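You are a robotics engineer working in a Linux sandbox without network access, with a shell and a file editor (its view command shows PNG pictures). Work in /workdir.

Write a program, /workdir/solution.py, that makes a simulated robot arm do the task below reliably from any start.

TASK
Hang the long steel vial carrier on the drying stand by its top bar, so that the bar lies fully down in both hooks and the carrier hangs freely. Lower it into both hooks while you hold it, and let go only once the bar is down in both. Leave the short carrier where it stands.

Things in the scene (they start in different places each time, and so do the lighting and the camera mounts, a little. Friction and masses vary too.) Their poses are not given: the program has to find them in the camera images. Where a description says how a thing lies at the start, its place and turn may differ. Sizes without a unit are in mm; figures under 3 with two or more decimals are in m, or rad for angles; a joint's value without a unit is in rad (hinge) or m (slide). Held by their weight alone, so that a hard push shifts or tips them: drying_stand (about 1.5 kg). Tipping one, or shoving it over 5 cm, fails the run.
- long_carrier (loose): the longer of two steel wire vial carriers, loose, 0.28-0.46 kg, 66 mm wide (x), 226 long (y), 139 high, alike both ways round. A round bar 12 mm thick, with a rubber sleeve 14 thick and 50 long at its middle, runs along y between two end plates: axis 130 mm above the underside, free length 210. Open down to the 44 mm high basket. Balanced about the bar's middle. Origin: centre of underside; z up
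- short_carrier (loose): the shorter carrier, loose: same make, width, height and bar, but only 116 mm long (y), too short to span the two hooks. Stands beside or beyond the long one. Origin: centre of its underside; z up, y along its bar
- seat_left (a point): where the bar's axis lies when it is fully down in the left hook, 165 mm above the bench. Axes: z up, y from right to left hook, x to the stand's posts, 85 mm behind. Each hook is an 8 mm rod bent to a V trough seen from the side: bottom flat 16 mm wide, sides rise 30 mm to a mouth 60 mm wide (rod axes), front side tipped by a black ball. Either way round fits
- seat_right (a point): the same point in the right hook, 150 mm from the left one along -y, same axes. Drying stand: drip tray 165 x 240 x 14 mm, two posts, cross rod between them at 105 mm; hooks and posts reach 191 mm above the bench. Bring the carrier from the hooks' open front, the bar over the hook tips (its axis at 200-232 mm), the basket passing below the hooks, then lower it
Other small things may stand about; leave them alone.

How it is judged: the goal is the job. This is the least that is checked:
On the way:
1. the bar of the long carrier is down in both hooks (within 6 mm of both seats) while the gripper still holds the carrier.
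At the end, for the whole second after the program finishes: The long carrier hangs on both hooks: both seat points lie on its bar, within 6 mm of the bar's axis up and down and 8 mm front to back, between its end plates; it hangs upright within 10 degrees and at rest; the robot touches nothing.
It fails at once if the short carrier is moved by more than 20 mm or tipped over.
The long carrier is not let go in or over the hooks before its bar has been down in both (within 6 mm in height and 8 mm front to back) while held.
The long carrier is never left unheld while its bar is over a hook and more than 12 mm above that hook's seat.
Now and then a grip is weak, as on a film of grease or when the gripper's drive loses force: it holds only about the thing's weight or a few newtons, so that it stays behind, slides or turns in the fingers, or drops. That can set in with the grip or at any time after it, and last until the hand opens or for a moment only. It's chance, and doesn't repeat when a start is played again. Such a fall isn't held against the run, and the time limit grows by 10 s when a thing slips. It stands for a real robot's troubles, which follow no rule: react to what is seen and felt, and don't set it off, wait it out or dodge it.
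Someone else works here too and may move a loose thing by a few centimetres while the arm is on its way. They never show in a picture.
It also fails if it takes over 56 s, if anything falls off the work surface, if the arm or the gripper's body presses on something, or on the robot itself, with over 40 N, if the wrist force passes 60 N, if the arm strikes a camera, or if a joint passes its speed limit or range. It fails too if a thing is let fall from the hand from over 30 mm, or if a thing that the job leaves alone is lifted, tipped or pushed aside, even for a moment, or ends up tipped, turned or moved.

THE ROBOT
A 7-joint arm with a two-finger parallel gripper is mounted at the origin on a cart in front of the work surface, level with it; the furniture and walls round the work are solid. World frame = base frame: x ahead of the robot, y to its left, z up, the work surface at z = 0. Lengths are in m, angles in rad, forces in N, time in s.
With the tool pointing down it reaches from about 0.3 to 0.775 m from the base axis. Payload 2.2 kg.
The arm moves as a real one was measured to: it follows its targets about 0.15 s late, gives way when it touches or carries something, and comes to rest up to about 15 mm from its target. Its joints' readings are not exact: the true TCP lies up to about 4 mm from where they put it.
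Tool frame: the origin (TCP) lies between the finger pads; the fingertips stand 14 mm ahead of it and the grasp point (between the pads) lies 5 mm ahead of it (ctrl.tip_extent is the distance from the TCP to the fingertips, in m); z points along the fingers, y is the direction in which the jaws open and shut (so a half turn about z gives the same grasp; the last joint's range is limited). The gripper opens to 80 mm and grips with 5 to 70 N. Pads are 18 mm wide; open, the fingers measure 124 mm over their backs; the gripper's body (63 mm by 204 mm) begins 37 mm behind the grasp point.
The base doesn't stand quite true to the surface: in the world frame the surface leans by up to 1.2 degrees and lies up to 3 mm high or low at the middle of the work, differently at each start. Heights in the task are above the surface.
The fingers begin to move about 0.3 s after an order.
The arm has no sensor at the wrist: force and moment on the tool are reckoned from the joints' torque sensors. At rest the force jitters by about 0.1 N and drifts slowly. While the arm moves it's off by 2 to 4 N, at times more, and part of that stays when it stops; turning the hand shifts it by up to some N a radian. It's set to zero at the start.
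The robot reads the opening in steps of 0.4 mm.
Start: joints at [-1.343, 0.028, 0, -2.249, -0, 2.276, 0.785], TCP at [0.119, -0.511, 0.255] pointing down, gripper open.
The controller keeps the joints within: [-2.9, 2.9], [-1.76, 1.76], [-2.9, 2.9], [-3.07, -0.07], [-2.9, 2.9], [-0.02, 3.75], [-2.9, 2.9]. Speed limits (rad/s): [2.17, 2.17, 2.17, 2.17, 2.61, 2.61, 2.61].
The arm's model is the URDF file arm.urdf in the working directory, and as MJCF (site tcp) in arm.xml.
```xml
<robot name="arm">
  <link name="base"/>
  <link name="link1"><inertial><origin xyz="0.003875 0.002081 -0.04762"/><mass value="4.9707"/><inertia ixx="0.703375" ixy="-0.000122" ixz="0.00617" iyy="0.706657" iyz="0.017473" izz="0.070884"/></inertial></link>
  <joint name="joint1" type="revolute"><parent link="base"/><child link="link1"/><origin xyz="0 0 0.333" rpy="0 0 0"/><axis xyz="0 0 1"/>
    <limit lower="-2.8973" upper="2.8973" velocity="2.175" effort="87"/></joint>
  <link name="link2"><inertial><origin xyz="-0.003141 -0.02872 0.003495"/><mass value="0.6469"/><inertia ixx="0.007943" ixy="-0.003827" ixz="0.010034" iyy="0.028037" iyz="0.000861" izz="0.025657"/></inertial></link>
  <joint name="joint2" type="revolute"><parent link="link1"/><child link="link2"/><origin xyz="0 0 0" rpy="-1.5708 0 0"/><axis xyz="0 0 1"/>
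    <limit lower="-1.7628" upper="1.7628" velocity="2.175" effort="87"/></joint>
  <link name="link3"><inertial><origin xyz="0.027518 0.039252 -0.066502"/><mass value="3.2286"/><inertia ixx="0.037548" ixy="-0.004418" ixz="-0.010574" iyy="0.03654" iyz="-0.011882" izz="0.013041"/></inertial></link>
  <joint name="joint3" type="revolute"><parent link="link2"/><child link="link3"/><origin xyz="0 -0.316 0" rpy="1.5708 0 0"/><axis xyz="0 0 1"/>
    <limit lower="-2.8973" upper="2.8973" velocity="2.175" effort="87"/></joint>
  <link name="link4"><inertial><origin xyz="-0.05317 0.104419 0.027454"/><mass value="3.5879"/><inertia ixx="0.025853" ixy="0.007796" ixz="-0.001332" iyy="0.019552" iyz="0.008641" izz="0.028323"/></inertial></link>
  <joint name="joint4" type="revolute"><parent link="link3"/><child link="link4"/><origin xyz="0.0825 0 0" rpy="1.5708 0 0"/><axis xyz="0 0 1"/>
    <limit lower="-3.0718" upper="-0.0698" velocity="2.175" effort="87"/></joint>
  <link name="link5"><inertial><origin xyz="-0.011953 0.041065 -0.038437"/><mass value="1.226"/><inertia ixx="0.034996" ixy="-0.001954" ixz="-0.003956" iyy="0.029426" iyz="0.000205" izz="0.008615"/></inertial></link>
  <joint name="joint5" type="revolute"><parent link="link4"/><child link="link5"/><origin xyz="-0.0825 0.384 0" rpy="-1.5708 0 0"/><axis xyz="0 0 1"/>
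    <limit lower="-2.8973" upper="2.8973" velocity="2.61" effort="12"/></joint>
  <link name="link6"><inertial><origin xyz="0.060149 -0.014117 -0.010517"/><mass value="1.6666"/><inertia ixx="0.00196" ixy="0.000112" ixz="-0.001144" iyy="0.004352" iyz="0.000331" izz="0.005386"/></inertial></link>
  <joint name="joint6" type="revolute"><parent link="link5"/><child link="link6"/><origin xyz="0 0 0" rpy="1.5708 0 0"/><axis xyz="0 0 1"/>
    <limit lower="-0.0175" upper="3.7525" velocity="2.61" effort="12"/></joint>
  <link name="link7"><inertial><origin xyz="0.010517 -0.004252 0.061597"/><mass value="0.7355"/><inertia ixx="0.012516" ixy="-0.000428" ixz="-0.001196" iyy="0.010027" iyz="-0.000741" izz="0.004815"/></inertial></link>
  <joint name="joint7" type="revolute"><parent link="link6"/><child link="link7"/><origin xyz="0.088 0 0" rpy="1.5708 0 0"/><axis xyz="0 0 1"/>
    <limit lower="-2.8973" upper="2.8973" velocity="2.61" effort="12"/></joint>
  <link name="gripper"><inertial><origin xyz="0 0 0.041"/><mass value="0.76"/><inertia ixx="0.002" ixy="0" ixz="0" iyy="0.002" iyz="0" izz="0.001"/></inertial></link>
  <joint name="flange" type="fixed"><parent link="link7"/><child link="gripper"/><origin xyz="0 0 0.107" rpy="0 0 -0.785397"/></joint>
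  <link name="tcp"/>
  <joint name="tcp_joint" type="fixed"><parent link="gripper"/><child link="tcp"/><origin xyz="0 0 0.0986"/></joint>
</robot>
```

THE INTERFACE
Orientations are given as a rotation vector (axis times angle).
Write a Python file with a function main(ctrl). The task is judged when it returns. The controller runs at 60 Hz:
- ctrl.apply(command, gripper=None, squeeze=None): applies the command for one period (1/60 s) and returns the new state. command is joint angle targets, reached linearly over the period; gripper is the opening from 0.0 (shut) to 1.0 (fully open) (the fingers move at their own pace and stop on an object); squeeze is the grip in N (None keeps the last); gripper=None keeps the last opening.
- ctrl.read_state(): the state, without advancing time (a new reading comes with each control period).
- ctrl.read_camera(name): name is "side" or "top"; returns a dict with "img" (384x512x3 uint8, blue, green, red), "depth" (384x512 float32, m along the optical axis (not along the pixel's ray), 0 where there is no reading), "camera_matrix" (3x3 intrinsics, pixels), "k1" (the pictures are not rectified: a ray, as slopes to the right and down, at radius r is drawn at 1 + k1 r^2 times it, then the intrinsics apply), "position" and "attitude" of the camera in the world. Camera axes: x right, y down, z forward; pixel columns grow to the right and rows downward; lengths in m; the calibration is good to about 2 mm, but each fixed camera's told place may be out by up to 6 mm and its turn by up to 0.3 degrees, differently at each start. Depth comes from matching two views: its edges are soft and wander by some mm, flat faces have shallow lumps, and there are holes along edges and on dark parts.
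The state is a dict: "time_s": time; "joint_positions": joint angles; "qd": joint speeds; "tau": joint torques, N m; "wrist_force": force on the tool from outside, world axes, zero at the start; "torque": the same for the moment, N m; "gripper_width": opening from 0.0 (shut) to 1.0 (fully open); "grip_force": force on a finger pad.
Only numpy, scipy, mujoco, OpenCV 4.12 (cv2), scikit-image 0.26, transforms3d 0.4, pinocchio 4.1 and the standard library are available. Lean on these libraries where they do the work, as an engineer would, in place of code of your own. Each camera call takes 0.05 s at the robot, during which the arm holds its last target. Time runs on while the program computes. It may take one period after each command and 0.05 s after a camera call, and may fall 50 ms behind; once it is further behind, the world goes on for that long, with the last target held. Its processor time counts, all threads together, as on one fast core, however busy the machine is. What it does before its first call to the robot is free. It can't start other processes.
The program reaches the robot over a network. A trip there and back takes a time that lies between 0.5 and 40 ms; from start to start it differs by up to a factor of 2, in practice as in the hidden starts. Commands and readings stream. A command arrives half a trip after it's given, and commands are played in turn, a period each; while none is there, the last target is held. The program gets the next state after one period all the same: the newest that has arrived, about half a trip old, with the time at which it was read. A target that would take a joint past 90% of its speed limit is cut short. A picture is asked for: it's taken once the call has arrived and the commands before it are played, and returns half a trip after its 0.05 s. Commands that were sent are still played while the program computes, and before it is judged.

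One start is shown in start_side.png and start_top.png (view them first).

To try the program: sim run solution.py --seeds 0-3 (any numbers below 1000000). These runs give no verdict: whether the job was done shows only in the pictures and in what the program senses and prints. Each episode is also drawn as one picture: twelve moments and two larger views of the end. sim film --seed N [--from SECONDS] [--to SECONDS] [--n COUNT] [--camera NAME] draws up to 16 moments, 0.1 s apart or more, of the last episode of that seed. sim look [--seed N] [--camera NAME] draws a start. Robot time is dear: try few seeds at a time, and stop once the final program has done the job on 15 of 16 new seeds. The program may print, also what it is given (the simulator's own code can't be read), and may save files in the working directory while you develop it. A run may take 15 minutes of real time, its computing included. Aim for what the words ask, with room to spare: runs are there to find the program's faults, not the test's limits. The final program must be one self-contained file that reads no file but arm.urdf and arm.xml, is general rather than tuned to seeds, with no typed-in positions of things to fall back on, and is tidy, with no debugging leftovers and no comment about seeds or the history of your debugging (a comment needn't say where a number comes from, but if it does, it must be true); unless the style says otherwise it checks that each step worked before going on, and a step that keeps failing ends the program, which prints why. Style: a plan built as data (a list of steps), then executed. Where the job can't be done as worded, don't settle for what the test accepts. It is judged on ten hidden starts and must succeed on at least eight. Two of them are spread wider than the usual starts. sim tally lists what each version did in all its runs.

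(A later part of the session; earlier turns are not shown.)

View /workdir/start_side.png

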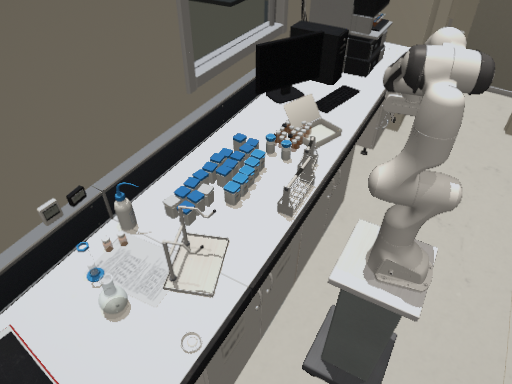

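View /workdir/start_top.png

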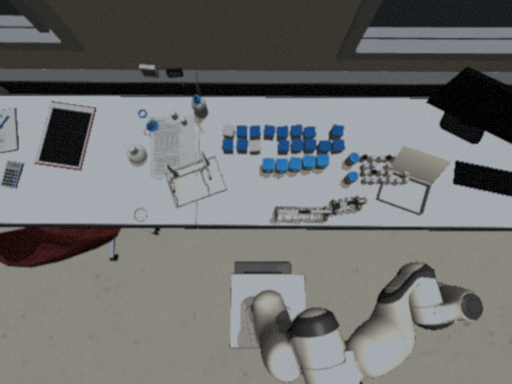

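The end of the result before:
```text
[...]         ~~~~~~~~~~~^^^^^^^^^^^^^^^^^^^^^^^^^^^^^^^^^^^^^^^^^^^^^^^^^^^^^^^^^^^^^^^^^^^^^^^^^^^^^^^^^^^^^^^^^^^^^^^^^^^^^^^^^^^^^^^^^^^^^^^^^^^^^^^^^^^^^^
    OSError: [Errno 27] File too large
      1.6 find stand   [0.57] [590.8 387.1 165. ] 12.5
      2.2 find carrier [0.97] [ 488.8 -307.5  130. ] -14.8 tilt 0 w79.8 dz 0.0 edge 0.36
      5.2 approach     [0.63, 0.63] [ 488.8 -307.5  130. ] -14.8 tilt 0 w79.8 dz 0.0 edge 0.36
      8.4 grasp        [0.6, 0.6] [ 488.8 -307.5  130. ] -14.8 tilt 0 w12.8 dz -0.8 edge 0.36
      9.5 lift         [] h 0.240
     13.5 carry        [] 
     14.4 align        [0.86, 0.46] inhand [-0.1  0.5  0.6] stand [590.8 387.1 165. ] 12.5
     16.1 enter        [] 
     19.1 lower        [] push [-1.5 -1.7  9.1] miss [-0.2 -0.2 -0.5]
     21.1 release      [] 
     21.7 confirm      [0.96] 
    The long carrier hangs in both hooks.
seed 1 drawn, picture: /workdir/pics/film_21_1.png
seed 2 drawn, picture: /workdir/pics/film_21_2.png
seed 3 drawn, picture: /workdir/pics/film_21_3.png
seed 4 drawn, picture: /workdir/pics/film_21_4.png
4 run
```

```bash
cd /workdir; sim film --seed 2 --from 12 --to 19 --n 12 --camera side; sim film --seed 3 --from 13.2 --to 14.8 --n 9 --camera side; ls -la data | grep -E "run|r_"
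```

View /workdir/pics/film_21_2.png

```text
picture: /workdir/pics/part_0_2.png
picture: /workdir/pics/part_1_3.png
-rw-r--r-- 1 agent agent 67108864 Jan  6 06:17 run1.pkl
-rw-r--r-- 1 agent agent 67108864 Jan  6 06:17 run2.pkl
-rw-r--r-- 1 agent agent 67108864 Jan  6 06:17 run3.pkl
-rw-r--r-- 1 agent agent 67108864 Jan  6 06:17 run4.pkl
```

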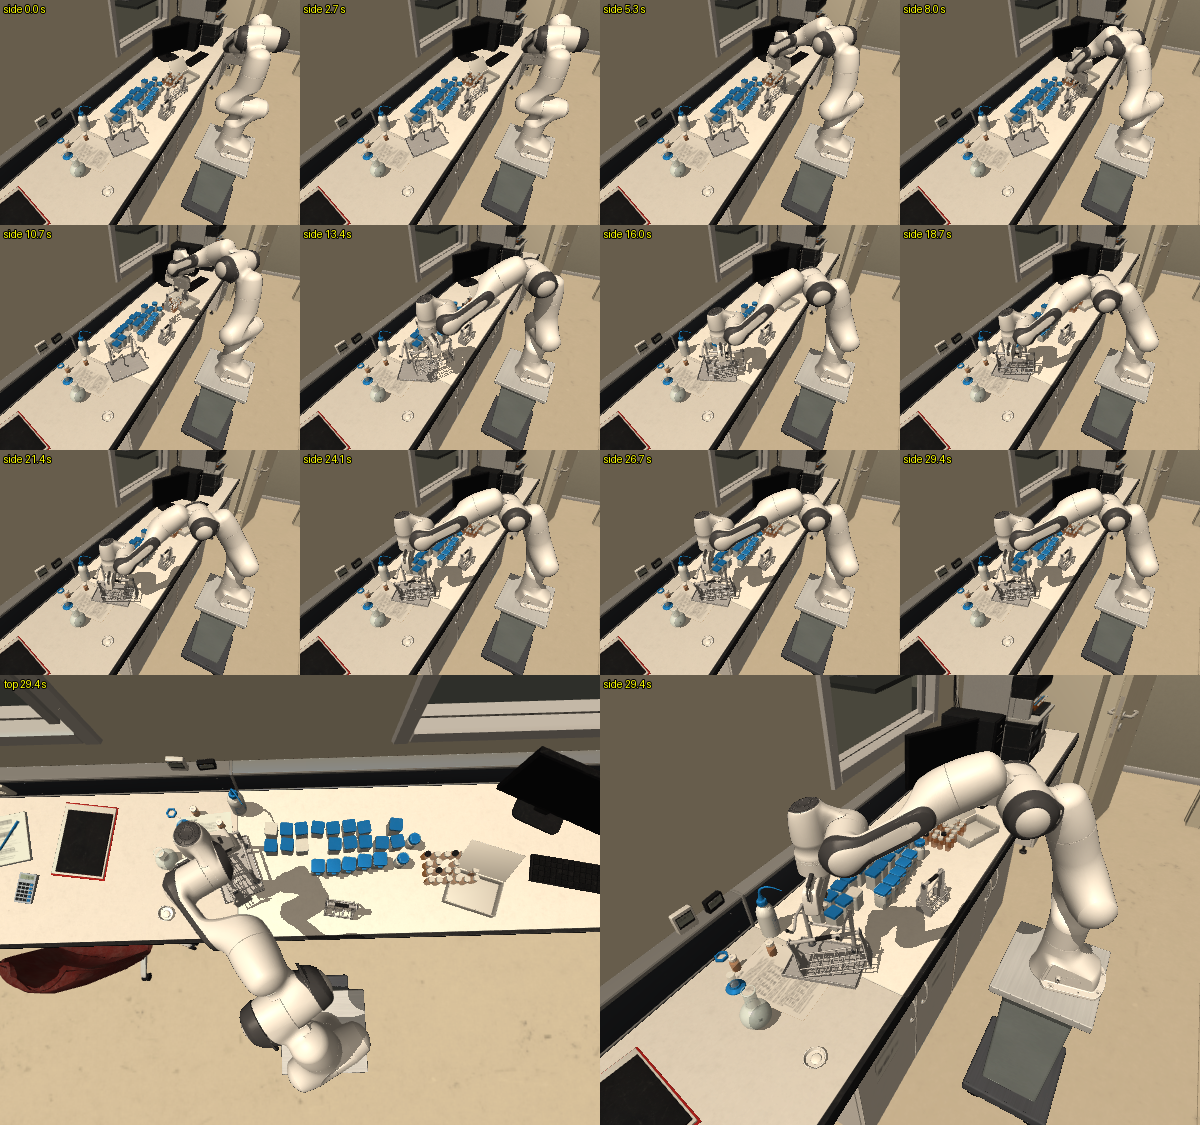

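View /workdir/pics/part_0_2.png

View /workdir/pics/part_1_3.png

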